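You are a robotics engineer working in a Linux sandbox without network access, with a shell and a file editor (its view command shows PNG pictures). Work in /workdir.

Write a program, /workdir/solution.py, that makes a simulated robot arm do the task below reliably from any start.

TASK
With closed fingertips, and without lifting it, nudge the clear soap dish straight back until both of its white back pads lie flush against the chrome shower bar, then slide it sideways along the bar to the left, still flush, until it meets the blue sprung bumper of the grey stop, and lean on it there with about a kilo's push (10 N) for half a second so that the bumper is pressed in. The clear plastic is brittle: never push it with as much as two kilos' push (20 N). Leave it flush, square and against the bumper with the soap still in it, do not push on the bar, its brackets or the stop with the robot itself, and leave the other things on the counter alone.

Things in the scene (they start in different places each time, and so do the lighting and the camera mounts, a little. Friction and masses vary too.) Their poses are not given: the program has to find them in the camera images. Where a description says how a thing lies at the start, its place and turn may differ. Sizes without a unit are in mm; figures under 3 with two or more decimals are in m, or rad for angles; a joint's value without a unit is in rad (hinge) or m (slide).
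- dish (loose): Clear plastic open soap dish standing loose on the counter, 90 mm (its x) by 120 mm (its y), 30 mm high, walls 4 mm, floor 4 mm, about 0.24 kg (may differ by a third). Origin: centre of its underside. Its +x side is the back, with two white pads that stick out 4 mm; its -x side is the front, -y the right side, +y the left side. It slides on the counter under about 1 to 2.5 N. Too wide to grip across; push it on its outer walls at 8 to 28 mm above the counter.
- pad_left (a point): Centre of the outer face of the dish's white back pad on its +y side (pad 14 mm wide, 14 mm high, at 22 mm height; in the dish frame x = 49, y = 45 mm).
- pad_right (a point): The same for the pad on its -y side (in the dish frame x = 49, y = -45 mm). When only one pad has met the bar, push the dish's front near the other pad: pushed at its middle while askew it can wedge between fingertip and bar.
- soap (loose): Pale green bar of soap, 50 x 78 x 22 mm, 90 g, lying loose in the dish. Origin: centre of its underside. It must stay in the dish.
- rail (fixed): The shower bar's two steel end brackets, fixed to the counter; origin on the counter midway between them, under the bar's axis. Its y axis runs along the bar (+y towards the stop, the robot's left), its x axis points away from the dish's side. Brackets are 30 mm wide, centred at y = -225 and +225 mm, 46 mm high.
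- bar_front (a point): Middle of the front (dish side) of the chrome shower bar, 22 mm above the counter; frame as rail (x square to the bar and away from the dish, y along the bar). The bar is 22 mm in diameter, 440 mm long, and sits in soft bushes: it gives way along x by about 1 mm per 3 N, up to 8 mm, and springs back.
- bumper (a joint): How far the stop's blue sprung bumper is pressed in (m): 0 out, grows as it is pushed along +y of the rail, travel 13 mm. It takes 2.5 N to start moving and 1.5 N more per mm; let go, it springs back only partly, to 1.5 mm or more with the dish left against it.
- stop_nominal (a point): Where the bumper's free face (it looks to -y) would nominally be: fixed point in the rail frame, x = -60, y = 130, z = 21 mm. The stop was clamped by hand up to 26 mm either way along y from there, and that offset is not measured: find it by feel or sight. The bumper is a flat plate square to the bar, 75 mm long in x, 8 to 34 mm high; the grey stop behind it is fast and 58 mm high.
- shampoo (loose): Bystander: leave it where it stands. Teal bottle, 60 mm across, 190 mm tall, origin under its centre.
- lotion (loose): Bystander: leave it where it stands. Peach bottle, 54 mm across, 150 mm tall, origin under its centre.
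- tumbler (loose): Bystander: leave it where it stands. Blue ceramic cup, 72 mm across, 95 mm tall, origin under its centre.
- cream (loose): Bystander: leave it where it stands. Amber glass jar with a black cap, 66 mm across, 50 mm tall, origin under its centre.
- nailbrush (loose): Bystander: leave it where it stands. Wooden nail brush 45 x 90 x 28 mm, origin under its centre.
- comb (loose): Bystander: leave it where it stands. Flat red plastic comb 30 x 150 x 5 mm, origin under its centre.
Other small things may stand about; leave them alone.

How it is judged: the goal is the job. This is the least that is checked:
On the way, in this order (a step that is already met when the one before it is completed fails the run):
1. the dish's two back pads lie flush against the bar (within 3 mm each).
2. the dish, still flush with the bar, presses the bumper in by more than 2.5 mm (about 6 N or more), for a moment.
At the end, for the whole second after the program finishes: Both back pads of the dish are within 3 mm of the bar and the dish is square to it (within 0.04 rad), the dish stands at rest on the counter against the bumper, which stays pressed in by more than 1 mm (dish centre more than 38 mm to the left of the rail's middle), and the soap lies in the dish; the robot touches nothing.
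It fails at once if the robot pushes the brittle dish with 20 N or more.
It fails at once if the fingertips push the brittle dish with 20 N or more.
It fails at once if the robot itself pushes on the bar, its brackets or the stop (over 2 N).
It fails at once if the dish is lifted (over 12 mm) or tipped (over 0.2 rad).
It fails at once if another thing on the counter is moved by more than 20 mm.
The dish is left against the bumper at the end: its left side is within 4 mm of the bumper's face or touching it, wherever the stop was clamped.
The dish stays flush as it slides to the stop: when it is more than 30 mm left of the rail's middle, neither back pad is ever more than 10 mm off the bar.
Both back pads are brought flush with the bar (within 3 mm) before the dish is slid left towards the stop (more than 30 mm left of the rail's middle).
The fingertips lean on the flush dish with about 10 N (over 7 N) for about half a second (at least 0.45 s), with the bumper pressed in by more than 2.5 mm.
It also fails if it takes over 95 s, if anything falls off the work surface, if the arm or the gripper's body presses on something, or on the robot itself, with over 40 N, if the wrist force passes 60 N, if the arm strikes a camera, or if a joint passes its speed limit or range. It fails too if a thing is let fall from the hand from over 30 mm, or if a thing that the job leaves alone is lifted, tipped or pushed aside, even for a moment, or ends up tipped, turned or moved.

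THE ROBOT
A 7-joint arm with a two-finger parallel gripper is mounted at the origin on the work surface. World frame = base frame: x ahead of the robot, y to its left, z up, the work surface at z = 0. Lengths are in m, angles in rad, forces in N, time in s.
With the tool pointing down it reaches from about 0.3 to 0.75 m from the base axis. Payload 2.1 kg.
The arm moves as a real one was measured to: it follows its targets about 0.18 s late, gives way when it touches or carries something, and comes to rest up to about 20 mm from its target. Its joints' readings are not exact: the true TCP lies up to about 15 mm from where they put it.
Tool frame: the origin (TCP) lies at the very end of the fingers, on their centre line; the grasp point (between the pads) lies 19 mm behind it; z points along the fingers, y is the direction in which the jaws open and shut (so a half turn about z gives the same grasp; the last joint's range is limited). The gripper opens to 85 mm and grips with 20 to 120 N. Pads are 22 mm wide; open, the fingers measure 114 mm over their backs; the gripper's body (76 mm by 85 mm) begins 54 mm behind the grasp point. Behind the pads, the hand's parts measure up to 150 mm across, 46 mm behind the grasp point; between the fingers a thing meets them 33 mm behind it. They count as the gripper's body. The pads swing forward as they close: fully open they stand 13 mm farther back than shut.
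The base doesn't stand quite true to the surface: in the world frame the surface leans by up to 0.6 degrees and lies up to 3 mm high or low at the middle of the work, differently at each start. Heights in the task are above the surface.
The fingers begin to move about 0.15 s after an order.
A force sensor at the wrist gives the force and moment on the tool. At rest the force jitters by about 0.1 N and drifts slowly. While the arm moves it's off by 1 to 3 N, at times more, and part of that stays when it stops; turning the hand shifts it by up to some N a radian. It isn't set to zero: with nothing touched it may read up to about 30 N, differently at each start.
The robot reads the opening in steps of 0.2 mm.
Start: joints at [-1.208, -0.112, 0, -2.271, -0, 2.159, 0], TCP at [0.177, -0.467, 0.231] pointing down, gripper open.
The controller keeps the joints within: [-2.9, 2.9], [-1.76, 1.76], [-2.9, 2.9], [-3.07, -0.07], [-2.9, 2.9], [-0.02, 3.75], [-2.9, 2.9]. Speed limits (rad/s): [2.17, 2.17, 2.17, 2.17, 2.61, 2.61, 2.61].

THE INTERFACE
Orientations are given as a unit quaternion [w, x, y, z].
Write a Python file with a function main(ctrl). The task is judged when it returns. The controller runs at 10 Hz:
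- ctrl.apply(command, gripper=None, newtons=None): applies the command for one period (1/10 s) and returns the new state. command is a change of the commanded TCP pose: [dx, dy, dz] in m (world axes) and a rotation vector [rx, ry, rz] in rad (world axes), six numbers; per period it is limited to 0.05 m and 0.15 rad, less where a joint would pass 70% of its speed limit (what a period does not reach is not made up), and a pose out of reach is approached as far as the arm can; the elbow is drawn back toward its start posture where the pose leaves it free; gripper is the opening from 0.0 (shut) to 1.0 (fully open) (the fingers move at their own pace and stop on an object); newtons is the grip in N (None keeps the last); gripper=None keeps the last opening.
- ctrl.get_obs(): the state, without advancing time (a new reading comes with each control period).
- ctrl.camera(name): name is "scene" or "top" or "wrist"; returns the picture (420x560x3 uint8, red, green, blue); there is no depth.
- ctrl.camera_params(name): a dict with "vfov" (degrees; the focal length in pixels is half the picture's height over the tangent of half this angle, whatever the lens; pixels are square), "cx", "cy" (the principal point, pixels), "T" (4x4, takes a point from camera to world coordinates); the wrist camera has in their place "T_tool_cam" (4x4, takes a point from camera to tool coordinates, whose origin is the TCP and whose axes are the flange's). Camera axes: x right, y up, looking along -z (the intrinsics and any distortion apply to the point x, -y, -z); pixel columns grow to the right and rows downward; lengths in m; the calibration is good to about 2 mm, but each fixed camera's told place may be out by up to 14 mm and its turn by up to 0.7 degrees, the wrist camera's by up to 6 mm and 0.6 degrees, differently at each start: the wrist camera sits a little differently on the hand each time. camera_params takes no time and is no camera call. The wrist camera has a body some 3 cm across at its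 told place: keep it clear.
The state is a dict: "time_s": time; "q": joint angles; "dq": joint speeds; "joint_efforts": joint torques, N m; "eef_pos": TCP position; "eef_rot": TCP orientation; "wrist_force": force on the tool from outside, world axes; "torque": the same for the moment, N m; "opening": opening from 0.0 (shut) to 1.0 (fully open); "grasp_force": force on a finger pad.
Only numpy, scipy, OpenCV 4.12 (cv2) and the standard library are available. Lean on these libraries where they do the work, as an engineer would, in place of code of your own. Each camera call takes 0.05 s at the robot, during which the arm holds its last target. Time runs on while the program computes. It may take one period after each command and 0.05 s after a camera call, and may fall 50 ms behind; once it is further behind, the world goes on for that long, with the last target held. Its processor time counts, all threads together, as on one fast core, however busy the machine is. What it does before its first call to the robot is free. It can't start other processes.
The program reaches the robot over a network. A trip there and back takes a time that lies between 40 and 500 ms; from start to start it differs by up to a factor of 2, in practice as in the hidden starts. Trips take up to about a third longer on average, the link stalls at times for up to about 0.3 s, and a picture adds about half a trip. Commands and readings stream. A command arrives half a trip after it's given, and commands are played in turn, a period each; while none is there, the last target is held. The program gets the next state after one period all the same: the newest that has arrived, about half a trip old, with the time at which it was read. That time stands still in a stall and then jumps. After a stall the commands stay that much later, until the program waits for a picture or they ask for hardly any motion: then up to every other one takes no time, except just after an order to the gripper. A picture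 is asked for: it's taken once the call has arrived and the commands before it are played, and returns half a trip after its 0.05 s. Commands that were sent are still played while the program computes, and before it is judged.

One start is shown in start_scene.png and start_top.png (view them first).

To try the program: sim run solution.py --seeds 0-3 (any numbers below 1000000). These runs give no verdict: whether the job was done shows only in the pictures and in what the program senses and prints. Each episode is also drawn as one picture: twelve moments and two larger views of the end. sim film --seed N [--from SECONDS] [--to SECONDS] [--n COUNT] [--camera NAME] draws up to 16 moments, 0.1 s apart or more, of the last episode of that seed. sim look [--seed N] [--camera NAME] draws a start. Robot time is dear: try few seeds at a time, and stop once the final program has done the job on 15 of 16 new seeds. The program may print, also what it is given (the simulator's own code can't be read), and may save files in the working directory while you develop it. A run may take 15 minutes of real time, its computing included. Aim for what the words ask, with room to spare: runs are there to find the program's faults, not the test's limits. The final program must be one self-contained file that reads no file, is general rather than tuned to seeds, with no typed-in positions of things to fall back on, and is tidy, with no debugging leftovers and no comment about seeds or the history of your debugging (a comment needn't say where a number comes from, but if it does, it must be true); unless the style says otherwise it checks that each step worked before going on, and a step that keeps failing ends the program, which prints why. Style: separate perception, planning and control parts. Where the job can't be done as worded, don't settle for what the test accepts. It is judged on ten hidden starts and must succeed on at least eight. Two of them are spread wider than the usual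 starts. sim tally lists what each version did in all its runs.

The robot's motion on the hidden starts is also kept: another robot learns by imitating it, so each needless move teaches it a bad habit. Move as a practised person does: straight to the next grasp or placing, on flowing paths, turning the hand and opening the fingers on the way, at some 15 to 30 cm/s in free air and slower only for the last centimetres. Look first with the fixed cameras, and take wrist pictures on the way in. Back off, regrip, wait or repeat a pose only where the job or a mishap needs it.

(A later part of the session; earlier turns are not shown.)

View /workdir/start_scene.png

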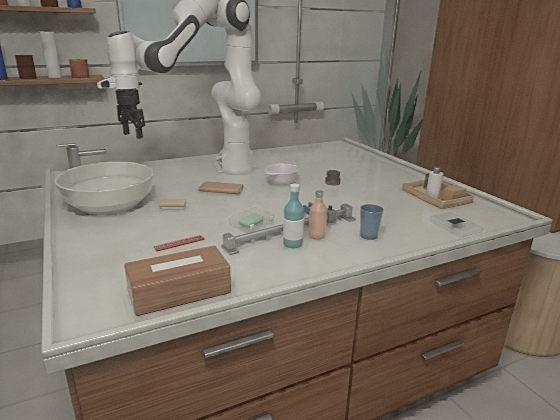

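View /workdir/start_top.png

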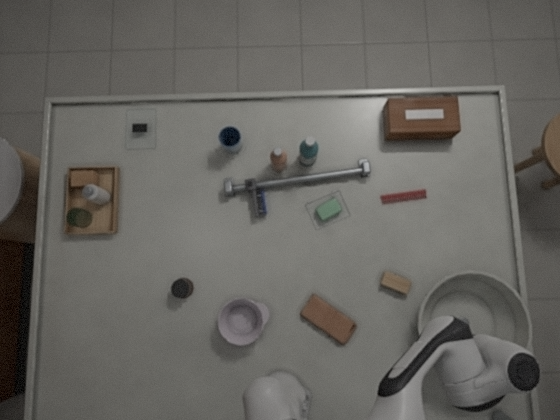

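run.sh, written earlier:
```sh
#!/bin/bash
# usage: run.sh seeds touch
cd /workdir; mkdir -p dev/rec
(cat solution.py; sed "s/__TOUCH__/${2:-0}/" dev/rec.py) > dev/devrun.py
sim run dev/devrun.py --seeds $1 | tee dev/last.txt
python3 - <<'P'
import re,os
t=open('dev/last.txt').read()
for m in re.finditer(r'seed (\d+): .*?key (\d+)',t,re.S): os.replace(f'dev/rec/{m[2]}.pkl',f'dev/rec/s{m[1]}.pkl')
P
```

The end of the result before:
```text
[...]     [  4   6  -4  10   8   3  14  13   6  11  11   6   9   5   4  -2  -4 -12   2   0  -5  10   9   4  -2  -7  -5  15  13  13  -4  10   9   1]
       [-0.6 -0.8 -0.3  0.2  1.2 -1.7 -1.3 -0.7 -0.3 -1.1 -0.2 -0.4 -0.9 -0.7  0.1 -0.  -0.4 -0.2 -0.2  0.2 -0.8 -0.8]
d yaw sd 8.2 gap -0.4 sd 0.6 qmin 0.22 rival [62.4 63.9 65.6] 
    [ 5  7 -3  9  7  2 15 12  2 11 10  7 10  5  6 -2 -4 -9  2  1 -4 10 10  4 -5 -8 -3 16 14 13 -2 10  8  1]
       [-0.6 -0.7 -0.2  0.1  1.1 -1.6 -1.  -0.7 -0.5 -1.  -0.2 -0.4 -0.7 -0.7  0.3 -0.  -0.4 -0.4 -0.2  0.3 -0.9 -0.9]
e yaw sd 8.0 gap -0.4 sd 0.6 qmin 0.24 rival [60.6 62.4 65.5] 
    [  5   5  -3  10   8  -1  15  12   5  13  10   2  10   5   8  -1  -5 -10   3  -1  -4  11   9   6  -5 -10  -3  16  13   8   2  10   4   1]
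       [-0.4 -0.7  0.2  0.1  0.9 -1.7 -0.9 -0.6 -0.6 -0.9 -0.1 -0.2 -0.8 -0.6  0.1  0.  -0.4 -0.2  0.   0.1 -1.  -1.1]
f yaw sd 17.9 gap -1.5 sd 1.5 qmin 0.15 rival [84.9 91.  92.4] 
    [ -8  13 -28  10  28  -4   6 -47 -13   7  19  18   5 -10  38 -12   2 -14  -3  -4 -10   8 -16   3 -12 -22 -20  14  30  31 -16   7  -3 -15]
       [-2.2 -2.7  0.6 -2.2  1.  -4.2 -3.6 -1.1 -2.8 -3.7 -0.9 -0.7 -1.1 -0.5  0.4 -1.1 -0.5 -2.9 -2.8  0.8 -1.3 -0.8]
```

```bash
cd /workdir && cat -n solution.py | sed -n 1,420p
```

```bash
cd /workdir && cat -n solution.py | sed -n 420,800p; cat dev/ev2.py; cat dev/run.sh; cat dev/replay.py; cat dev/log.py
```

```text
     1	"""Nudge the soap dish flush against the shower bar, slide it to the stop and lean on the bumper.
     2	
     3	The file has four parts: perception (pictures to poses), planning (poses to fingertip paths),
     4	control (following paths and forces) and the task that strings them together.
     5	All poses are in the world frame as the joint readings tell it. Units: m, rad, N, s.
     6	"""
     7	import itertools
     8	from collections import deque
     9	from dataclasses import dataclass
    10	
    11	import cv2
    12	import numpy as np
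    13	from scipy.optimize import least_squares
    14	from scipy.spatial.transform import Rotation, Slerp
    15	
    16	# Sizes of the things.
    17	DISH_HALF_X, DISH_HALF_Y, DISH_HEIGHT = 0.045, 0.060, 0.030
    18	PAD_X, PAD_Y, PAD_HALF, PAD_TOP = 0.049, 0.045, 0.007, 0.029
    19	SOAP_HALF, SOAP_ROUNDING = np.array([0.025, 0.039, 0.011]), 0.008
    20	SOAP_MIDDLE = 0.011                 # how high above the counter its outline shows to be centred
    21	BAR_RADIUS, BAR_HEIGHT = 0.011, 0.022
    22	BUMPER_TOP = 0.034
    23	FLUSH_X = -BAR_RADIUS - PAD_X       # the flush dish's centre, from the bar's axis
    24	
    25	# Sizes of the hand, in the tool frame: the shut fingertips, and the open fingers as they show.
    26	TIP_HALF_WIDTH, TIP_HALF_THICKNESS = 0.011, 0.0145
    27	OPEN_HALF_WIDTH, OPEN_HALF_GAP, OPEN_SETBACK = 0.0098, 0.0425, 0.0155
    28	
    29	
    30	class Failure(Exception):
    31	    """A step did not work and cannot be put right."""
    32	
    33	
    34	@dataclass
    35	class Frame:
    36	    """An upright frame standing on the counter."""
    37	    origin: np.ndarray
    38	    yaw: float
    39	
    40	    @property
    41	    def axes(self):
    42	        return Rotation.from_euler("z", self.yaw).as_matrix()
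    43	
    44	    def to_world(self, points):
    45	        return np.asarray(points) @ self.axes.T + self.origin
    46	
    47	    def to_local(self, points):
    48	        return (np.asarray(points) - self.origin) @ self.axes
    49	
    50	
    51	def orientation_of(state):
    52	    return Rotation.from_quat(state["eef_rot"], scalar_first=True)
    53	
    54	
    55	def grid(*ranges):
    56	    return np.array(list(itertools.product(*ranges)))
    57	
    58	
    59	# --------------------------------------------------------------------------- perception
    60	
    61	class View:
    62	    """A picture, split into brightness and white-balanced colour, with its pinhole model."""
    63	
    64	    def __init__(self, picture, params, pose):
    65	        rgb = cv2.GaussianBlur(picture.astype(np.float32), (0, 0), 0.8) + 4.0
    66	        self.grey = rgb @ np.full(3, 1 / 3, np.float32)
    67	        self.colour = rgb / self.grey[..., None]
    68	        counter = self.grey[::6, ::6] > np.percentile(self.grey[::6, ::6], 60)
    69	        self.colour /= np.median(self.colour[::6, ::6][counter], axis=0)
    70	        self.focal = picture.shape[0] / 2 / np.tan(np.radians(params["vfov"]) / 2)
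    71	        self.centre = np.array([params["cx"], params["cy"]])
    72	        self.axes = pose[:3, :3] * [1, -1, -1]
    73	        self.position = pose[:3, 3].copy()
    74	
    75	    def project(self, points):
    76	        local = (points - self.position) @ self.axes
    77	        return self.focal * local[..., :2] / local[..., 2:] + self.centre
    78	
    79	    def on_plane(self, pixels, height):
    80	        """Where the pixels' rays meet the level plane at this height."""
    81	        flat = (np.asarray(pixels, float) - self.centre) / self.focal
    82	        rays = np.concatenate([flat, np.ones_like(flat[..., :1])], axis=-1) @ self.axes.T
    83	        return self.position + rays * (height - self.position[2]) / rays[..., 2:]
    84	
    85	    def tint(self, channel):
    86	        """By what share one of red, green and blue exceeds the other two."""
    87	        others = np.maximum(self.colour[..., channel - 1], self.colour[..., channel - 2])
    88	        return self.colour[..., channel] - others
    89	
    90	    def gripper_mask(self):
    91	        """The black shape that reaches into a wrist picture from below."""
    92	        dark = self.grey < 0.4 * np.median(self.grey)
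    93	        dark[:int(self.centre[1])] = False
    94	        _, labels = cv2.connectedComponents(dark.astype(np.uint8))
    95	        return labels == np.bincount(labels[-1], weights=dark[-1]).argmax()
    96	
    97	
    98	def grow(mask, pixels):
    99	    return cv2.dilate(mask.astype(np.uint8), np.ones((2 * pixels + 1,) * 2, np.uint8)) > 0
   100	
   101	
   102	def pixels_of(mask):
   103	    return np.argwhere(mask)[:, ::-1]
   104	
   105	
   106	class EdgeMeter:
   107	    """Measures how one channel of a view changes across straight edges given in 3D.
   108	
   109	    Slopes beyond `typical` (per pixel) count for less and less, so that faint edges have a say.
   110	    """
   111	
   112	    def __init__(self, view, channel, typical, ignore=None):
   113	        self.view = view
   114	        slopes = [cv2.Sobel(channel, cv2.CV_32F, *order, scale=1 / (8 * typical)) for order in ((1, 0), (0, 1))]
   115	        self.gradient = np.dstack(slopes)
   116	        if ignore is not None:
   117	            self.gradient[ignore] = 0
   118	
   119	    def __call__(self, starts, ends, samples):
   120	        """Each edge's strength: up to 1, and positive if its low side lies on its left."""
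   121	        a, b = (self.view.project(p).astype(np.float32) for p in (starts, ends))
   122	        along = b - a
   123	        steps = (np.arange(samples, dtype=np.float32) + 0.5) / samples
   124	        u, v = ((a[..., i, None] + steps * along[..., i, None]).reshape(len(a), -1) for i in (0, 1))
   125	        gradient = cv2.remap(self.gradient, u, v, cv2.INTER_LINEAR).reshape(*a.shape[:-1], samples, 2)
   126	        along /= np.linalg.norm(along, axis=-1, keepdims=True) + 1e-6
   127	        slope = gradient[..., 1] * along[..., 0, None] - gradient[..., 0] * along[..., 1, None]
   128	        return (slope / (1 + np.abs(slope))).mean(axis=-1)
   129	
   130	
   131	def climb(score, start, steps, rounds=9):
   132	    """Pattern search for the maximum of a score that rates many candidates at once."""
   133	    pattern = grid(*[(-1, 0, 1) if step else (0,) for step in steps]) * steps
   134	    for k in range(rounds):
   135	        candidates = start + pattern * 0.75 ** k
   136	        scores = score(candidates)
   137	        start = candidates[scores.argmax()]
   138	    return start, scores.max()
   139	
   140	
   141	def placed(points, poses):
   142	    """Model points (n, 3) put at each of the poses (m, 4: x, y, z, yaw), as (m, n, 3)."""
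   143	    turns = Rotation.from_rotvec(np.outer(poses[:, 3], [0, 0, 1])).as_matrix()
   144	    return points @ turns.transpose(0, 2, 1) + poses[:, None, :3]
   145	
   146	
   147	def calibrate_wrist_camera(picture, params):
   148	    """The camera's mount, shifted so that the open fingers appear where they really are."""
   149	    mount = params["T_tool_cam"].copy()
   150	    view = View(picture, params, mount)
   151	    meter = EdgeMeter(view, view.grey / np.median(view.grey), 1.0)
   152	    x, y, z = OPEN_HALF_WIDTH, OPEN_HALF_GAP, -OPEN_SETBACK
   153	    outline = np.array([[x, y, z - 0.022], [x, y, z], [-x, y, z], [-x, y + 0.002, z]])
   154	    mirrored = outline[::-1] * [1, -1, 1]
   155	    starts, ends = np.vstack([outline[:-1], mirrored[:-1]]), np.vstack([outline[1:], mirrored[1:]])
   156	
   157	    def score(shifts):
   158	        return meter(starts - shifts[:, None], ends - shifts[:, None], 8).mean(axis=1)
   159	
   160	    candidates = grid(*[np.arange(-0.009, 0.0091, 0.001)] * 3)
   161	    shift, quality = climb(score, candidates[score(candidates).argmax()], [0.0005] * 3)
   162	    if quality < 0.05:
   163	        raise Failure("the wrist camera does not show the open fingers")
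   164	    mount[:3, 3] += shift
   165	    return mount
   166	
   167	
   168	def soap_mask(view):
   169	    """The green patch within the arm's reach that is most like the soap in size and shape."""
   170	    green = view.tint(1)
   171	    _, labels, stats, _ = cv2.connectedComponentsWithStats((green > 0.05).astype(np.uint8))
   172	    best, least = None, 0.9
   173	    for k in np.flatnonzero(stats[1:, cv2.CC_STAT_AREA] > 60) + 1:
   174	        patch = view.on_plane(pixels_of(labels == k), 0.02)[:, :2]
   175	        sides = np.sort(cv2.minAreaRect(patch.astype(np.float32))[1]) + 1e-4
   176	        misfit = np.abs(np.log(sides / (2 * SOAP_HALF[:2]))).sum()
   177	        if misfit < least and np.linalg.norm(patch.mean(axis=0)) < 0.8:
   178	            best, least = labels == k, misfit
   179	    if best is None:
   180	        raise Failure("the soap is not in view")
   181	
   182	    # The outline runs where the green has fallen to half of what it is just inside.
   183	    green = view.grey * (view.colour @ np.float32([-0.5, 1, -0.5]))
   184	    core = (~grow(~best, 2)).astype(np.float32)
   185	    inside = cv2.GaussianBlur(green * core, (0, 0), 3) / (cv2.GaussianBlur(core, (0, 0), 3) + 1e-9)
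   186	    return grow(best, 2) & (green > 0.5 * inside)
   187	
   188	
   189	def rough_soap(view, mask):
   190	    """The soap's frame from its patch alone, taking the counter to be at z = 0."""
   191	    patch = view.on_plane(pixels_of(mask), 0.02)[:, :2]
   192	    short_axis = np.linalg.eigh(np.cov(patch.T))[1][:, 0]
   193	    return Frame(np.append(patch.mean(axis=0), 0.0), np.arctan(short_axis[1] / short_axis[0]))
   194	
   195	
   196	def fit_soap(view, mask, hidden):
   197	    """The frame on the counter under the soap, from its outline. Its size gives the height."""
   198	    border = np.ones_like(mask)
   199	    border[2:-2, 2:-2] = False
   200	    outline = pixels_of(grow(mask, 1) & grow(~mask, 1) & ~hidden & ~border)[::3]
   201	    low, high = view.on_plane(outline, 0.0), view.on_plane(outline, 1.0)
   202	    levels = np.linspace(-1, 1, 12) * SOAP_HALF[2]
   203	
   204	    def misses(pose):
   205	        """In mm, how far each outline pixel's ray passes from the rounded box."""
   206	        rays = low[:, None] + (high - low)[:, None] * (pose[2] + SOAP_MIDDLE + levels)[:, None]
   207	        beyond = np.abs(Frame(pose[:3] + [0, 0, SOAP_MIDDLE], pose[3]).to_local(rays)) - SOAP_HALF + SOAP_ROUNDING
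   208	        distance = np.linalg.norm(np.maximum(beyond, 0), axis=2) + np.minimum(beyond.max(axis=2), 0)
   209	        return 1000 * (distance.min(axis=1) - SOAP_ROUNDING)
   210	
   211	    guess = rough_soap(view, mask)
   212	    pose = least_squares(misses, [*guess.origin, guess.yaw], loss="soft_l1", x_scale=[1, 1, 1, 20], ftol=1e-4).x
   213	    return Frame(pose[:3], pose[3])
   214	
   215	
   216	def dish_edges(eye):
   217	    """The dish's edges as seen from `eye` (dish frame): starts, ends and weights.
   218	
   219	    Each wall's outer face shows as a dark band, from either side; the pads' tops are bright.
   220	    """
   221	    edges = []
   222	
   223	    def add_face(corners, weights):
   224	        corners = np.array(corners, float)
   225	        facing = np.cross(corners[1] - corners[0], corners[2] - corners[1]) @ (eye - corners[0])
   226	        edges.extend(zip(corners, np.roll(corners, -1, axis=0), np.sign(facing) * np.array(weights)))
   227	
   228	    signs = np.array([[1, -1], [1, 1], [-1, 1], [-1, -1]])
   229	    outline = signs * [DISH_HALF_X, DISH_HALF_Y]
   230	    for a, b, weight in zip(outline, np.roll(outline, -1, axis=0), (0.4, 1.0, 1.0, 1.0)):
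   231	        add_face([[*a, 0], [*b, 0], [*b, DISH_HEIGHT], [*a, DISH_HEIGHT]], [weight, 0.1, weight, 0.1])
   232	    for y in (-PAD_Y, PAD_Y):
   233	        top = signs * [(PAD_X - DISH_HALF_X) / 2, PAD_HALF] + [(PAD_X + DISH_HALF_X) / 2, y]
   234	        add_face([[*corner, PAD_TOP] for corner in top], [-0.6, -0.2, -0.3, -0.2])
   235	    return [np.array(column) for column in zip(*edges)]
   236	
   237	
   238	def dish_score(meter, pose):
   239	    """A function that rates poses near this one by how well the dish's edges fit the picture."""
   240	    starts, ends, weights = dish_edges(Frame(pose[:3], pose[3]).to_local(meter.view.position))
   241	    return lambda poses: meter(placed(starts, poses), placed(ends, poses), 24) @ weights
   242	
   243	
   244	def refine_dish(meter, pose):
   245	    return climb(dish_score(meter, pose), pose, [0.0008, 0.0008, 0, 0.01])
   246	
   247	
   248	def search_dish(meter, soap):
   249	    """The best of the poses (x, y, z, yaw) in which the dish could stand around the soap."""
   250	    offsets = np.arange(-0.018, 0.0181, 0.001)
   251	    guesses = []
   252	    for yaw in soap.yaw + np.arange(-0.36, 0.361, 0.03):
   253	        pose = np.append(soap.origin, yaw)
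   254	        for axis in Frame(soap.origin, yaw).axes.T[:2]:
   255	            candidates = pose + np.outer(offsets, np.append(axis, 0))
   256	            scores = dish_score(meter, pose)(candidates)
   257	            pose = candidates[scores.argmax()]
   258	        guesses.append((scores.max(), pose))
   259	    guesses.sort(key=lambda guess: -guess[0])
   260	    return max((refine_dish(meter, pose) for _, pose in guesses[:4]), key=lambda fit: fit[1])
   261	
   262	
   263	def fit_bar(cues, near, distances, yaws, span):
   264	    """A frame under the bar's axis, abreast of the point `near`, with y along the bar.
   265	
   266	    The bar is sought at the given distances from that point and with the given yaws, by its
   267	    outline over the stretch `span` of y. Its near side counts for less: the dish blurs it.
   268	    """
   269	    def score(candidates):
   270	        distance, yaw = candidates.T
   271	        away = np.stack([np.cos(yaw), np.sin(yaw), 0 * yaw], axis=1)
   272	        along = np.cross([0, 0, 1], away)
   273	        axis = near + [0, 0, BAR_HEIGHT] + distance[:, None] * away
   274	        flank = np.cross(along, cues[0].view.position - axis)
   275	        flank *= BAR_RADIUS / np.linalg.norm(flank, axis=1, keepdims=True)
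   276	        right, left = (axis + y * along for y in span)
   277	        starts, ends = np.stack([right + flank, left - flank], 1), np.stack([left + flank, right - flank], 1)
   278	        return sum(meter(starts, ends, 80) for meter in cues) @ [0.68, 0.32]
   279	
   280	    candidates = grid(distances, yaws)
   281	    steps = [np.ptp(values[:2]) for values in (distances, yaws)]
   282	    (distance, yaw), quality = climb(score, candidates[score(candidates).argmax()], steps)
   283	    return Frame(Frame(near, yaw).to_world([distance, 0, 0]), yaw), quality
   284	
   285	
   286	def find_bumper(view, rail):
   287	    """The y of the bumper's free face in the rail frame, or None if it is not in view."""
   288	    blue = rail.to_local(view.on_plane(pixels_of(view.tint(2) > 0.15), rail.origin[2] + BUMPER_TOP))
   289	    blue = blue[(np.abs(blue[:, 0] - FLUSH_X) < 0.035) & (blue[:, 1] > 0) & (blue[:, 1] < 0.4)]
   290	    return np.percentile(blue[:, 1], 10) if len(blue) >= 10 else None
   291	
   292	
   293	def find_clutter(view, soap):
   294	    """Points on whatever is coloured or black, other than the soap."""
   295	    coloured = np.ptp(view.colour, axis=2) > 0.15
   296	    black = view.grey < 0.3 * np.percentile(view.grey, 70)
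   297	    points = view.on_plane(pixels_of(coloured | black), 0.02)
   298	    return points[(np.abs(soap.to_local(points)[:, :2]) > SOAP_HALF[:2] + 0.012).any(axis=1)]
   299	
   300	
   301	@dataclass
   302	class Scene:
   303	    """What is known of the things. The rail frame stands under the bar, abreast of the dish."""
   304	    rail: Frame
   305	    dish: Frame
   306	    bumper_y: float
   307	    clutter: np.ndarray
   308	
   309	    @property
   310	    def dish_place(self):
   311	        return self.rail.to_local(self.dish.origin)
   312	
   313	    @property
   314	    def skew(self):
   315	        return self.dish.yaw - self.rail.yaw
   316	
   317	    @property
   318	    def pad_gaps(self):
   319	        pads = self.dish.to_world([[PAD_X, PAD_Y, 0], [PAD_X, -PAD_Y, 0]])
   320	        return -BAR_RADIUS - self.rail.to_local(pads)[:, 0]
   321	
   322	    @property
   323	    def bumper_gap(self):
   324	        return self.bumper_y - self.dish_place[1] - DISH_HALF_Y
   325	
   326	    def __str__(self):
   327	        left, right = 1000 * self.pad_gaps
   328	        return (f"pads {left:.1f} and {right:.1f} mm from the bar, skew {self.skew:.3f} rad, "
   329	                f"{1000 * self.bumper_gap:.1f} mm to the bumper")
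   330	
   331	
   332	class Eyes:
   333	    """Finds the things from above, then follows them with the wrist camera.
   334	
   335	    The clear dish shows only faintly, so the soap that rides in it tells where to look for it.
   336	    """
   337	
   338	    def __init__(self, ctrl):
   339	        self.ctrl = ctrl
   340	        self.params = ctrl.camera_params("wrist")
   341	        self.mount = calibrate_wrist_camera(ctrl.camera("wrist"), self.params)
   342	        self.dish_in_soap = None
   343	        self.bar_yaws = []
   344	
   345	    def survey(self):
   346	        """A rough scene from the top camera, with the soap standing in for the dish."""
   347	        params = self.ctrl.camera_params("top")
   348	        view = View(self.ctrl.camera("top"), params, params["T"])
   349	        soap = rough_soap(view, soap_mask(view))
   350	        brightness = EdgeMeter(view, np.log(view.grey), 0.1)
   351	        rail, quality = fit_bar([brightness], soap.origin, np.arange(0.04, 0.24, 0.004),
   352	                                np.arange(-0.8, 0.8, 0.025), (-0.09, 0.16))
   353	        bumper_y = find_bumper(view, rail)
   354	        print("DBG survey", soap.origin, rail.yaw, quality, bumper_y)
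   355	        if quality < 0.15 or bumper_y is None:
   356	            raise Failure("the top camera does not show the bar and its bumper")
   357	        return Scene(rail, soap, bumper_y, find_clutter(view, soap))
   358	
   359	    def look(self, scene):
   360	        """The scene brought up to date with a wrist picture."""
   361	        picture = self.ctrl.camera("wrist")
   362	        state = self.ctrl.get_obs()
   363	        hand = np.eye(4)
   364	        hand[:3, :3], hand[:3, 3] = orientation_of(state).as_matrix(), state["eef_pos"]
   365	        view = View(picture, self.params, hand @ self.mount)
   366	        mask, hidden = soap_mask(view), grow(view.gripper_mask(), 4)
   367	        soap = fit_soap(view, mask, hidden)
   368	
   369	        # On the first look, all that the top camera saw is shifted to agree with the wrist camera.
   370	        shift = soap.origin - scene.dish.origin if self.dish_in_soap is None else np.zeros(3)
   371	        old_rail = Frame(scene.rail.origin + shift, scene.rail.yaw)
   372	        dish = self.find_dish(view, soap, hidden | grow(mask, 4))
   373	        to_bumper = scene.bumper_y - old_rail.to_local(dish.origin)[1]
   374	        rail = self.find_rail(view, old_rail, dish, (to_bumper - 0.30, to_bumper - 0.01), hidden)
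   375	        bumper_y = find_bumper(view, rail) if to_bumper < DISH_HALF_Y + 0.03 else None
   376	        if bumper_y is None:
   377	            bumper_y = rail.to_local(old_rail.to_world([FLUSH_X, scene.bumper_y, 0]))[1]
   378	        return Scene(rail, dish, bumper_y, scene.clutter + shift)
   379	
   380	    def find_dish(self, view, soap, ignore):
   381	        meter = EdgeMeter(view, np.log(view.grey), 0.03, ignore)
   382	        if self.dish_in_soap is None:
   383	            pose, quality = search_dish(meter, soap)
   384	        else:
   385	            expected = np.append(soap.to_world(self.dish_in_soap.origin), soap.yaw + self.dish_in_soap.yaw)
   386	            pose, quality = refine_dish(meter, expected)
   387	        self.dish_in_soap = Frame(soap.to_local(pose[:3]) * [1, 1, 0], pose[3] - soap.yaw)
   388	        print("DBG dish", (self.dish_in_soap.origin[:2] * 1000).round(1), "%.3f q %.2f z %.1f" % (self.dish_in_soap.yaw, quality, pose[2] * 1000), (Frame(pose[:3], pose[3]).to_local(view.position) * 1000).round())
   389	        if quality < 0.3:
   390	            raise Failure("the wrist camera does not show the dish")
   391	        return Frame(pose[:3], pose[3])
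   392	
   393	    def find_rail(self, view, expected, dish, span, ignore):
   394	        """Chrome is bluer than the counter and its shadows, and has a sharp dark outline.
   395	
   396	        The bar is fixed, so its direction is the mean over all the looks.
   397	        """
   398	        brightness = np.log(view.grey)
   399	        cues = [EdgeMeter(view, view.colour[..., 0] - view.colour[..., 2], 0.01, ignore),
   400	                EdgeMeter(view, brightness - cv2.GaussianBlur(brightness, (0, 0), 3), 0.03, ignore)]
   401	        distances = np.linspace(-0.035, 0.035, 71) - expected.to_local(dish.origin)[0]
   402	        rail, quality = fit_bar(cues, dish.origin, distances, expected.yaw + np.linspace(-0.07, 0.07, 19), span)
   403	        print("DBG bar %.1f %.3f q %.2f" % (1000*rail.to_local(dish.origin)[0], rail.yaw, quality))
   404	        if quality < 0.05:
   405	            raise Failure("the wrist camera does not show the bar")
   406	        self.bar_yaws.append(rail.yaw)
   407	        distances = np.linspace(-0.003, 0.003, 13) - rail.to_local(dish.origin)[0]
   408	        return fit_bar(cues, dish.origin, distances, [np.mean(self.bar_yaws)], span)[0]
   409	
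   410	
   411	# --------------------------------------------------------------------------- planning
   412	
   413	PERIOD = 0.1
   414	NUDGE_HEIGHT = 0.011                # any higher, and the finger's back could ride up on the rim
   415	SLIDE_HEIGHT, HOP_HEIGHT, LOOK_HEIGHT = 0.017, 0.065, 0.16
   416	STANDOFF = 0.014                    # between fingertip and wall on the way down and up
   417	OVERTRAVEL = 0.06                   # a push's path runs on past its end, since the arm gives way
   418	TILT = 0.09                         # the fingertip leads the hand, so that it alone meets the wall
   419	FAST, BRISK, LANDING, SLIDE, NUDGE, CREEP = 0.28, 0.18, 0.09, 0.07, 0.045, 0.03
   420	FRONT_REACH = DISH_HALF_X + TIP_HALF_THICKNESS
```

```text
   420	FRONT_REACH = DISH_HALF_X + TIP_HALF_THICKNESS
   421	SIDE_REACH = DISH_HALF_Y + TIP_HALF_WIDTH
   422	
   423	
   424	@dataclass
   425	class Path:
   426	    """Fingertip positions, one per period, and the hand's orientation, reached after `turn` periods."""
   427	    points: np.ndarray
   428	    orientation: Rotation
   429	    turn: int
   430	
   431	
   432	@dataclass
   433	class Push:
   434	    """A path that ends in contact, and how to bear on there."""
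   435	    path: Path
   436	    heading: np.ndarray             # the direction of the push
   437	    hug: np.ndarray                 # the side to which the fingertip drags the dish, or zero
   438	    aim: float                      # the force to aim for
   439	    enough: float                   # the push is done once this force ...
   440	    duration: float                 # ... has been felt for so long
   441	
   442	
   443	def make_path(start, rail, legs, orientation, rounding=0.5, turn=None):
   444	    """A path along legs (end point in the rail frame, speed), smoothed over `rounding` seconds."""
   445	    corners = np.vstack([start, rail.to_world([end for end, _ in legs])])
   446	    lengths = np.linalg.norm(np.diff(corners, axis=0), axis=1)
   447	    times = np.append(0, np.cumsum(lengths / [speed for _, speed in legs]))
   448	    window = np.hanning(round(rounding / PERIOD) + 2)[1:-1]
   449	    ticks = np.arange(1 - len(window), np.ceil(times[-1] / PERIOD) + len(window)) * PERIOD
   450	    points = [np.convolve(np.interp(ticks, times, axis), window / window.sum(), "valid") for axis in corners.T]
   451	    return Path(np.column_stack(points), orientation, turn or len(points[0]) - 1)
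   452	
   453	
   454	def hand_orientation(rail, sideways):
   455	    """Fingers down with the jaws across the bar, which puts the camera on the stop's side."""
   456	    down = Rotation.from_matrix([[0, -1, 0], [-1, 0, 0], [0, 0, -1]])
   457	    tilt = Rotation.from_rotvec([TILT if sideways else 0, -TILT, 0])
   458	    return Rotation.from_euler("z", rail.yaw) * tilt * down
   459	
   460	
   461	def plan_approach(start, scene):
   462	    """Across at the start's height, then down to where the camera sees the dish's walls aslant."""
   463	    above = scene.dish_place + [-0.08 - 0.05 * max(scene.skew, 0), 0.015, LOOK_HEIGHT]
   464	    here = scene.rail.to_local(start)
   465	    halfway = np.append((here[:2] + above[:2]) / 2, here[2])
   466	    return make_path(start, scene.rail, [(halfway, FAST), (above, FAST)], hand_orientation(scene.rail, False), 0.9)
   467	
   468	
   469	def plan_nudge(start, scene):
   470	    """Down in front of the dish and straight back, on the side of the pad that lags.
   471	
   472	    The less room the dish has to turn square on its way, the nearer to that pad it is pushed.
   473	    """
   474	    travel = max(FLUSH_X - scene.dish_place[0], 0.005)
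   475	    offset = np.clip(0.0045 * abs(scene.skew) / travel - 0.007, 0.0, 0.035) * np.sign(scene.skew)
   476	    wall_x, y, _ = scene.rail.to_local(scene.dish.to_world([-DISH_HALF_X, offset, 0]))
   477	    x = wall_x - TIP_HALF_THICKNESS - TIP_HALF_WIDTH * abs(scene.skew) - STANDOFF
   478	    end_x = max(FLUSH_X - FRONT_REACH, x)
   479	    legs = [([x, y, HOP_HEIGHT - 0.01], BRISK),
   480	            ([x, y, NUDGE_HEIGHT], LANDING),
   481	            ([end_x, y, NUDGE_HEIGHT], NUDGE),
   482	            ([end_x + OVERTRAVEL, y, NUDGE_HEIGHT], CREEP)]
   483	    path = make_path(start, scene.rail, legs, hand_orientation(scene.rail, False), turn=8)
   484	    return Push(path, scene.rail.axes[:, 0], np.zeros(3), aim=7.0, enough=5.5, duration=0.1)
   485	
   486	
   487	def side_landing(scene):
   488	    """Where to come down beside the flush dish's right wall, clear of the things on the counter."""
   489	    clutter = scene.rail.to_local(scene.clutter)[:, :2]
   490	    clutter = clutter[clutter[:, 0] < -0.045]
   491	    spots = grid(FLUSH_X - np.array([0.026, 0.019, 0.012]),
   492	                 scene.dish_place[1] - SIDE_REACH - np.array([STANDOFF, 0.010, 0.007]))
   493	    beyond = np.abs(clutter - spots[:, None]) - [TIP_HALF_THICKNESS, TIP_HALF_WIDTH]
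   494	    room = np.linalg.norm(np.maximum(beyond, 0), axis=2).min(axis=1, initial=0.010)
   495	    return spots[room.argmax()], room.max()
   496	
   497	
   498	def plan_hop(start, scene):
   499	    """From in front of the dish, up and over its corner to above its right side."""
   500	    x, y, _ = scene.rail.to_local(start)
   501	    landing, _ = side_landing(scene)
   502	    legs = [([x, y, HOP_HEIGHT - 0.01], BRISK), ([*landing, HOP_HEIGHT], BRISK)]
   503	    return make_path(start, scene.rail, legs, hand_orientation(scene.rail, True))
   504	
   505	
   506	def plan_slide(start, scene):
   507	    """Down beside the dish and along the bar into the bumper, edging towards the bar.
   508	
   509	    Pushed in front of its middle, the dish keeps its left pad on the bar; the fingertip's drag
   510	    keeps the right one there.
   511	    """
   512	    (x, y), room = side_landing(scene)
   513	    if room == 0:
   514	        raise Failure("there is no room for the fingertips beside the dish")
   515	    end_y = max(scene.bumper_y - DISH_HALF_Y - SIDE_REACH, y + STANDOFF)
   516	    end_x = min(x + 0.05 * (end_y - y), FLUSH_X - 0.012)
   517	    legs = [([x, y, HOP_HEIGHT - 0.01], BRISK),
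   518	            ([x, y, SLIDE_HEIGHT], LANDING),
   519	            ([x, y + STANDOFF, SLIDE_HEIGHT], NUDGE),
   520	            ([end_x, end_y, SLIDE_HEIGHT], SLIDE),
   521	            ([end_x, end_y + OVERTRAVEL, SLIDE_HEIGHT], CREEP)]
   522	    path = make_path(start, scene.rail, legs, hand_orientation(scene.rail, True), turn=4)
   523	    return Push(path, scene.rail.axes[:, 1], scene.rail.axes[:, 0], aim=10.5, enough=9.0, duration=0.4)
   524	
   525	
   526	def plan_withdrawal(start, scene):
   527	    """Up from beside the dish to where the wrist camera sees dish, bar and bumper."""
   528	    x, y, _ = scene.rail.to_local(start)
   529	    legs = [([x, y, HOP_HEIGHT], BRISK), ([x, y + 0.025, LOOK_HEIGHT - 0.04], BRISK)]
   530	    return make_path(start, scene.rail, legs, hand_orientation(scene.rail, True))
   531	
   532	
   533	# --------------------------------------------------------------------------- control
   534	
   535	TRIM_RATE = 2.0                     # m/s per m that the fingertip is off its path
   536	YIELD_RATE = 0.003                  # m/s per N of force error across a push
   537	PRESS_RATE = 0.006                  # m/s per N of force error along a push
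   538	RELEASE_SPEED = 0.09
   539	HUG_FORCE, DOWN_FORCE = 1.8, 0.5    # aimed for across a push
   540	FIRM_FORCE, BUMP_FORCE, ABORT_FORCE = 4.5, 5.0, 15.0
   541	UP = np.array([0.0, 0.0, 1.0])
   542	
   543	# The arm's links (offset along x, offset along z, twist in quarter turns), friction and stiffness.
   544	LINKS = [(0, 0.333, 0), (0, 0, -1), (0, 0.316, 1), (0.0825, 0, 1), (-0.0825, 0.384, -1), (0, 0, 1), (0.088, 0, 1)]
   545	JOINT_FRICTION = np.array([0.45, 0.85, 0.45, 1.05, 0.8, 0.45, 0.35])
   546	JOINT_BIAS = np.array([0.0, -1.4, 0.2, 1.15, 0.2, 0.3, 0.0])
   547	JOINT_STIFFNESS = np.diag([40.0, 30.0, 50.0, 25.0, 35.0, 25.0, 10.0])
   548	TOOL_STIFFNESS = np.diag([440.0] * 3 + [14.4] * 3)
   549	
   550	
   551	def jacobian(joints, tip):
   552	    place, axes, columns = np.zeros(3), np.eye(3), []
   553	    for (along_x, along_z, twist), angle in zip(LINKS, joints):
   554	        place = place + along_x * axes[:, 0]
   555	        axes = axes @ Rotation.from_euler("XZ", [twist * np.pi / 2, angle]).as_matrix()
   556	        place = place + along_z * axes[:, 2]
   557	        columns.append(np.append(np.cross(axes[:, 2], tip - place), axes[:, 2]))
   558	    return np.column_stack(columns)
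   559	
   560	
   561	def across(vector, direction):
   562	    return vector - (vector @ direction) * direction
   563	
   564	
   565	class FrictionLead:
   566	    """By how much the command must lead the fingertip to overcome the friction in the joints."""
   567	
   568	    def __init__(self):
   569	        self.sliding = np.zeros(7)
   570	        self.offset = np.zeros(3)
   571	
   572	    def update(self, state, motion):
   573	        jac = jacobian(state["q"], state["eef_pos"])
   574	        step = np.linalg.pinv(jac) @ motion
   575	        self.sliding += (np.sign(step) - self.sliding) * (1 - np.exp(-np.abs(step) / 0.004))
   576	        stiffness = JOINT_STIFFNESS + jac.T @ TOOL_STIFFNESS @ jac
   577	        self.offset = jac[:3] @ np.linalg.solve(stiffness, JOINT_FRICTION * self.sliding + JOINT_BIAS)
   578	
   579	
   580	class Arm:
   581	    """Moves the fingertip along paths.
   582	
   583	    The command is a reference point on the path, plus a lead for the joints' friction, plus a trim
   584	    for what is left. Only the miss across the path is trimmed, so the link's delay does no harm.
   585	    """
   586	
   587	    def __init__(self, ctrl):
   588	        self.ctrl = ctrl
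   589	        self.state = ctrl.get_obs()
   590	        self.reference, self.target = self.tip.copy(), self.tip.copy()
   591	        self.orientation = orientation_of(self.state)
   592	        self.lead, self.trim = FrictionLead(), np.zeros(3)
   593	        self.fresh, self.speed = True, 0.0
   594	        self.unloaded = deque([self.state["wrist_force"]], maxlen=9)
   595	
   596	    @property
   597	    def tip(self):
   598	        return self.state["eef_pos"]
   599	
   600	    @property
   601	    def force(self):
   602	        """The force with which the fingertips push."""
   603	        return np.median(self.unloaded, axis=0) - self.state["wrist_force"]
   604	
   605	    def command(self, reference, orientation, trim_rate=0.0, pressing=False):
   606	        """One period, with the fingers shut. While pressing the joints stand, and so does the lead."""
   607	        turn = (orientation * self.orientation.inv()).as_rotvec()
   608	        trimming = trim_rate * PERIOD if self.fresh else 0.0
   609	        if not pressing:
   610	            self.lead.update(self.state, np.append(reference - self.reference + trimming, turn))
   611	        self.trim = np.clip(self.trim + trimming, -0.02, 0.02)
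   612	        target = reference + self.trim + self.lead.offset
   613	        state = self.ctrl.apply(np.append(target - self.target, turn), gripper=0.0)
   614	        elapsed = state["time_s"] - self.state["time_s"]
   615	        self.fresh = elapsed > 0
   616	        if self.fresh:
   617	            self.speed = np.linalg.norm(state["eef_pos"] - self.tip) / elapsed
   618	        self.state, self.reference, self.target, self.orientation = state, reference, target, orientation
   619	
   620	    def miss(self, points):
   621	        """From the fingertip to the nearest part of this stretch of path, square to it."""
   622	        steps = np.diff(points, axis=0)
   623	        lengths = np.linalg.norm(steps, axis=1) + 1e-9
   624	        shares = ((self.tip - points[:-1]) * steps).sum(axis=1) / lengths ** 2
   625	        misses = points[:-1] + shares.clip(0, 1)[:, None] * steps - self.tip
   626	        nearest = np.linalg.norm(misses, axis=1).argmin()
   627	        return across(misses[nearest], steps[nearest] / lengths[nearest])
   628	
   629	    def begin(self, path):
   630	        """Drop the last path's trim. Returns the orientation as a function of progress along this one."""
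   631	        self.trim = np.zeros(3)
   632	        slerp = Slerp([0, 1], Rotation.concatenate([self.orientation, path.orientation]))
   633	        return lambda phase: slerp(0.5 - 0.5 * np.cos(np.pi * min(phase / path.turn, 1)))
   634	
   635	    def move(self, path):
   636	        """Follow a path through free air and come to rest at its end."""
   637	        orientation_at = self.begin(path)
   638	        for k in range(1, len(path.points)):
   639	            if np.linalg.norm(self.force) > 2 * BUMP_FORCE:
   640	                self.command(self.tip, self.orientation)
   641	                raise Failure("the hand met something in free air")
   642	            self.command(path.points[k], orientation_at(k), TRIM_RATE * self.miss(path.points[:k + 1]))
   643	        for _ in range(20):
   644	            if self.speed < 0.02 and np.linalg.norm(self.tip - self.reference) < 0.025:
   645	                self.unloaded = deque([self.state["wrist_force"]], maxlen=9)
   646	                return
   647	            self.command(self.reference, self.orientation)
   648	        raise Failure("the arm did not get where it was sent")
   649	
   650	    def push(self, push):
   651	        """Come down, push until the force has been held, and let go. Returns the force held.
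   652	
   653	        Returns None if the fingertips came down on something, pushed too hard or met nothing.
   654	        """
   655	        points, heading, orientation_at = push.path.points, push.heading, self.begin(push.path)
   656	        wanted = push.aim * heading + HUG_FORCE * push.hug - DOWN_FORCE * UP
   657	        phase, gained, landed, since, held = 0.0, 0.0, False, None, None
   658	        for _ in range(len(points) + 50):
   659	            force, now, k = self.force, self.state["time_s"], int(phase)
   660	            landed = landed or self.tip[2] < points[-1, 2] + 0.005
   661	            bumped = not landed and -force[2] > BUMP_FORCE
   662	            if bumped or np.linalg.norm(force) > ABORT_FORCE or k >= len(points) - 1:
   663	                break
   664	            since = (since or now) if force @ heading > push.enough else None
   665	            if since and now - since >= push.duration:
   666	                held = force @ heading
   667	                break
   668	
   669	            pressing = landed and force @ heading > FIRM_FORCE
   670	            trim_rate = YIELD_RATE * across(wanted - force, heading) if landed else np.zeros(3)
   671	            if self.fresh and not landed:
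   672	                self.unloaded.append(self.state["wrist_force"])
   673	            if not pressing:
   674	                # Ground gained on the hugged side is mostly kept: going back would drag the dish off.
   675	                miss = self.miss(points[:k + 2])
   676	                gained = np.clip(-0.7 * miss @ push.hug, gained, 0.009) if landed else 0.0
   677	                trim_rate += TRIM_RATE * (miss + gained * push.hug)
   678	                phase += 1
   679	            elif self.fresh:
   680	                advance = PRESS_RATE * PERIOD * (wanted - force) @ heading
   681	                phase += np.clip(advance / np.linalg.norm(points[k + 1] - points[k]), -1, 1)
   682	            reference = np.array([np.interp(phase, np.arange(len(points)), axis) for axis in points.T])
   683	            self.command(reference, orientation_at(phase), trim_rate, pressing)
   684	        self.let_go(heading if landed else -UP)
   685	        return held
   686	
   687	    def let_go(self, heading):
   688	        """Back straight off. The fingertips grip the plastic, and would tip the dish if they rose on it."""
   689	        contact = self.tip
   690	        self.reference = self.reference + (self.trim @ heading) * heading
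   691	        self.trim = across(self.trim, heading)
   692	        for _ in range(30):
   693	            loaded = self.force @ heading > 2.5
   694	            if not loaded and (contact - self.tip) @ heading > 0.005:
   695	                return
   696	            step = np.clip((self.reference - contact) @ heading + STANDOFF, 0.002, RELEASE_SPEED * PERIOD)
   697	            self.command(self.reference - step * heading, self.orientation, pressing=loaded)
   698	        raise Failure("the fingertips did not come free")
   699	
   700	
   701	# --------------------------------------------------------------------------- task
   702	
   703	MOST_PUSHES = 6
   704	PAD_TOLERANCE, SKEW_TOLERANCE, BUMPER_TOLERANCE = 0.0028, 0.035, 0.003
   705	
   706	
   707	def is_flush(scene):
   708	    return scene.pad_gaps.max() < PAD_TOLERANCE and abs(scene.skew) < SKEW_TOLERANCE
   709	
   710	
   711	def describe(held):
   712	    return "broken off" if held is None else f"held at {held:.1f} N"
   713	
   714	
   715	def do_job(ctrl):
   716	    """Push, look, and choose the next push by what is seen. Normally that is one nudge and one slide."""
   717	    eyes = Eyes(ctrl)
   718	    scene = eyes.survey()
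   719	    arm = Arm(ctrl)
   720	    arm.move(plan_approach(arm.reference, scene))
   721	    scene = eyes.look(scene)
   722	    print(f"Found: {scene}")
   723	    for _ in range(MOST_PUSHES):
   724	        if not is_flush(scene):
   725	            held = arm.push(plan_nudge(arm.reference, scene))
   726	            arm.move(plan_hop(arm.reference, scene))
   727	            scene = eyes.look(scene)
   728	            print(f"Nudge {describe(held)}: {scene}")
   729	        else:
   730	            held = arm.push(plan_slide(arm.reference, scene))
   731	            arm.move(plan_withdrawal(arm.reference, scene))
   732	            scene = eyes.look(scene)
   733	            print(f"Lean {describe(held)}: {scene}")
   734	            if held is not None and is_flush(scene) and scene.bumper_gap < BUMPER_TOLERANCE:
   735	                return
   736	    raise Failure(f"{MOST_PUSHES} pushes did not leave the dish flush and against the bumper")
   737	
   738	
   739	def main(ctrl):
   740	    try:
   741	        do_job(ctrl)
   742	        print("Done: the dish is flush with the bar and against the bumper.")
   743	    except Failure as failure:
   744	        print(f"Stopped: {failure}.")
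import sys,pickle; sys.path.insert(0,'.')
from solution import *
np.set_printoptions(precision=1,suppress=True,linewidth=250)
cases=pickle.load(open('dev/cases.pkl','rb'))
def fit(ms,near,ds,ys,span):
    v=ms[0][0].view
    def score(c):
        d,yaw=c.T; away=np.stack([np.cos(yaw),np.sin(yaw),0*yaw],1); al=np.cross([0,0,1],away); ax=near+[0,0,.022]+d[:,None]*away
        fl=np.cross(al,v.position-ax); fl*=.011/np.linalg.norm(fl,axis=1,keepdims=True); r,l=(ax+y*al for y in span)
        a,b=np.stack([r+fl,l-fl],1),np.stack([l+fl,r-fl],1)
        return sum(m(a,b,80)@w for m,w in ms)
    c=grid(ds,ys); s=score(c); b,q=climb(score,c[s.argmax()],[ds[1]-ds[0],ys[1]-ys[0]])
    return b,q,s[abs(c[:,0]-b[0])>.005].max()/q
def hp(a,s): return a-cv2.GaussianBlur(a,(0,0),s)
def red(v,s):
    r=cv2.GaussianBlur(v.colour*v.grey[...,None],(0,0),s); return (r[...,0]-r[...,2])/r.mean(2)
for name,mk in {
 'a':lambda v,h:[(EdgeMeter(v,red(v,2),.01,h),[1,1]),(EdgeMeter(v,np.log(v.grey),.1,h),[1,.3])],
 'b':lambda v,h:[(EdgeMeter(v,red(v,2),.01,h),[1,1]),(EdgeMeter(v,np.log(v.grey),.05,h),[1,0])],
 'c':lambda v,h:[(EdgeMeter(v,red(v,2),.01,h),[1,1]),(EdgeMeter(v,hp(np.log(v.grey),3),.03,h),[.7,0])],
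 'd':lambda v,h:[(EdgeMeter(v,red(v,3),.005,h),[1,1]),(EdgeMeter(v,hp(np.log(v.grey),4),.04,h),[1,0])],
 'e':lambda v,h:[(EdgeMeter(v,red(v,3),.005,h),[1,1]),(EdgeMeter(v,hp(np.log(v.grey),6),.05,h),[1,.2])],
 'f':lambda v,h:[(EdgeMeter(v,red(v,3),.005,h),[1,1])],
 }.items():
    Y=[];G=[];Q=[];M=[]
    for c in cases:
        v,sc=c['v'],c['sc']; p=np.r_[sc.dish.origin,sc.dish.yaw]
        d=-sc.dish_place[0]; (dd,yaw),q,m=fit(mk(v,c['hid']),p[:3],d+np.linspace(-.035,.035,71),c['yaw']+np.linspace(-.07,.07,19),(sc.bumper_y-.3,sc.bumper_y-.012))
        Y.append((yaw-c['yaw'])*1000); Q.append(q); M.append(m)
        if c['flush']: G.append(dd*1000-60)
    print(name,'yaw sd %.1f'%np.sqrt(np.mean(np.square(Y))),'gap %.1f sd %.1f'%(np.mean(G),np.std(G)),'qmin %.2f'%min(Q),'rival',np.sort(M)[-3:]*100,'\n   ',np.round(Y).astype(int)); print('      ',np.array(G))
#!/bin/bash
# usage: run.sh seeds touch
cd /workdir; mkdir -p dev/rec
(cat solution.py; sed "s/__TOUCH__/${2:-0}/" dev/rec.py) > dev/devrun.py
sim run dev/devrun.py --seeds $1 | tee dev/last.txt
python3 - <<'P'
import re,os
t=open('dev/last.txt').read()
for m in re.finditer(r'seed (\d+): .*?key (\d+)',t,re.S): os.replace(f'dev/rec/{m[2]}.pkl',f'dev/rec/s{m[1]}.pkl')
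P
import sys,pickle,time,glob; sys.path.insert(0,'.')
import solution as S
from solution import *
np.set_printoptions(precision=4,suppress=True)
def line(im,v,a,b,c,k):
    cv2.line(im,*[tuple(int(x) for x in (((v.project(np.array(p))+.5)*k-.5)*16)) for p in (a,b)],c,1,cv2.LINE_AA,4)
rows=[]
for seed in sys.argv[1:]:
    D=pickle.load(open(f'dev/rec/s{seed}.pkl','rb'))
    class C:
        i=-1
        def camera_params(s,n): return D['par'][n]
        def camera(s,n): s.i+=1; assert D['pics'][s.i][0]==n; return D['pics'][s.i][2]
        def get_obs(s): return D['pics'][s.i][4]
    c=C(); e=Eyes(c); sc=e.survey(); print('seed',seed,'touch',D.get('touch')); row=[]
    while c.i+1<len(D['pics']):
        t=time.time(); sc=e.look(sc); print('   ',sc,'z %.1f'%(sc.dish.origin[2]*1000),'t %.2f'%(time.time()-t))
        o=c.get_obs(); T=np.eye(4); T[:3,:3]=orientation_of(o).as_matrix(); T[:3,3]=o['eef_pos']; im=D['pics'][c.i][2]; v=View(im,e.params,T@e.mount)
        K=1.9; im=np.clip((im-np.median(im))*1.8+150,0,255).astype(np.uint8); im=cv2.resize(im,None,fx=K,fy=K,interpolation=cv2.INTER_CUBIC)
        d,r=sc.dish,sc.rail; A,B,W=dish_edges(d.to_local(v.position))
        for a,b in zip(A,B): line(im,v,d.to_world(a+.3*(b-a)),d.to_world(a+.5*(b-a)),(255,0,0),K)
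        f=np.cross([0,1,0],r.to_local(v.position)-[0,0,.022]); f*=.011/np.linalg.norm(f)
        for sg in (1,-1):
            for y in np.arange(-.12,.12,.04): line(im,v,r.to_world(sg*f+[0,y,.022]),r.to_world(sg*f+[0,y+.015,.022]),(255,255,0),K)
        line(im,v,r.to_world([-.12,sc.bumper_y,.034]),r.to_world([-.08,sc.bumper_y,.034]),(0,255,0),K)
        row.append(im[:620,380:1020,::-1])
    rows.append(np.hstack((row+[row[0]*0]*3)[:3]))
cv2.imwrite('m.png',np.vstack(rows[:3]))
import sys,pickle,numpy as np
from scipy.spatial.transform import Rotation as R
np.set_printoptions(precision=1,suppress=True,linewidth=200,formatter={'float':'{:5.1f}'.format})
D=pickle.load(open(f'dev/rec/s{sys.argv[1]}.pkl','rb'))
_,o,yaw,*_=D['scenes'][0]; A=R.from_euler('z',yaw).as_matrix()
pics=[p[1] for p in D['pics']]
a,b=(float(x) for x in sys.argv[2:4]) if len(sys.argv)>2 else (0,99)
for i,((c,s),(r,t,f,q,l)) in enumerate(zip(D['log'],D['ref'])):
    if i>=D.get('end',1e9) or not a<=s['time_s']<=b: continue
    if i in pics: print('picture')
    e=(R.from_quat(s['eef_rot'],scalar_first=True)*R.from_quat(q).inv()).as_rotvec()@A
    print('%5.2f'%s['time_s'],'ref',(r-o)@A*1000,'tip',(s['eef_pos']-o)@A*1000,'trim',t@A*1000,'lead',l@A*1000,'F',f@A)
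```

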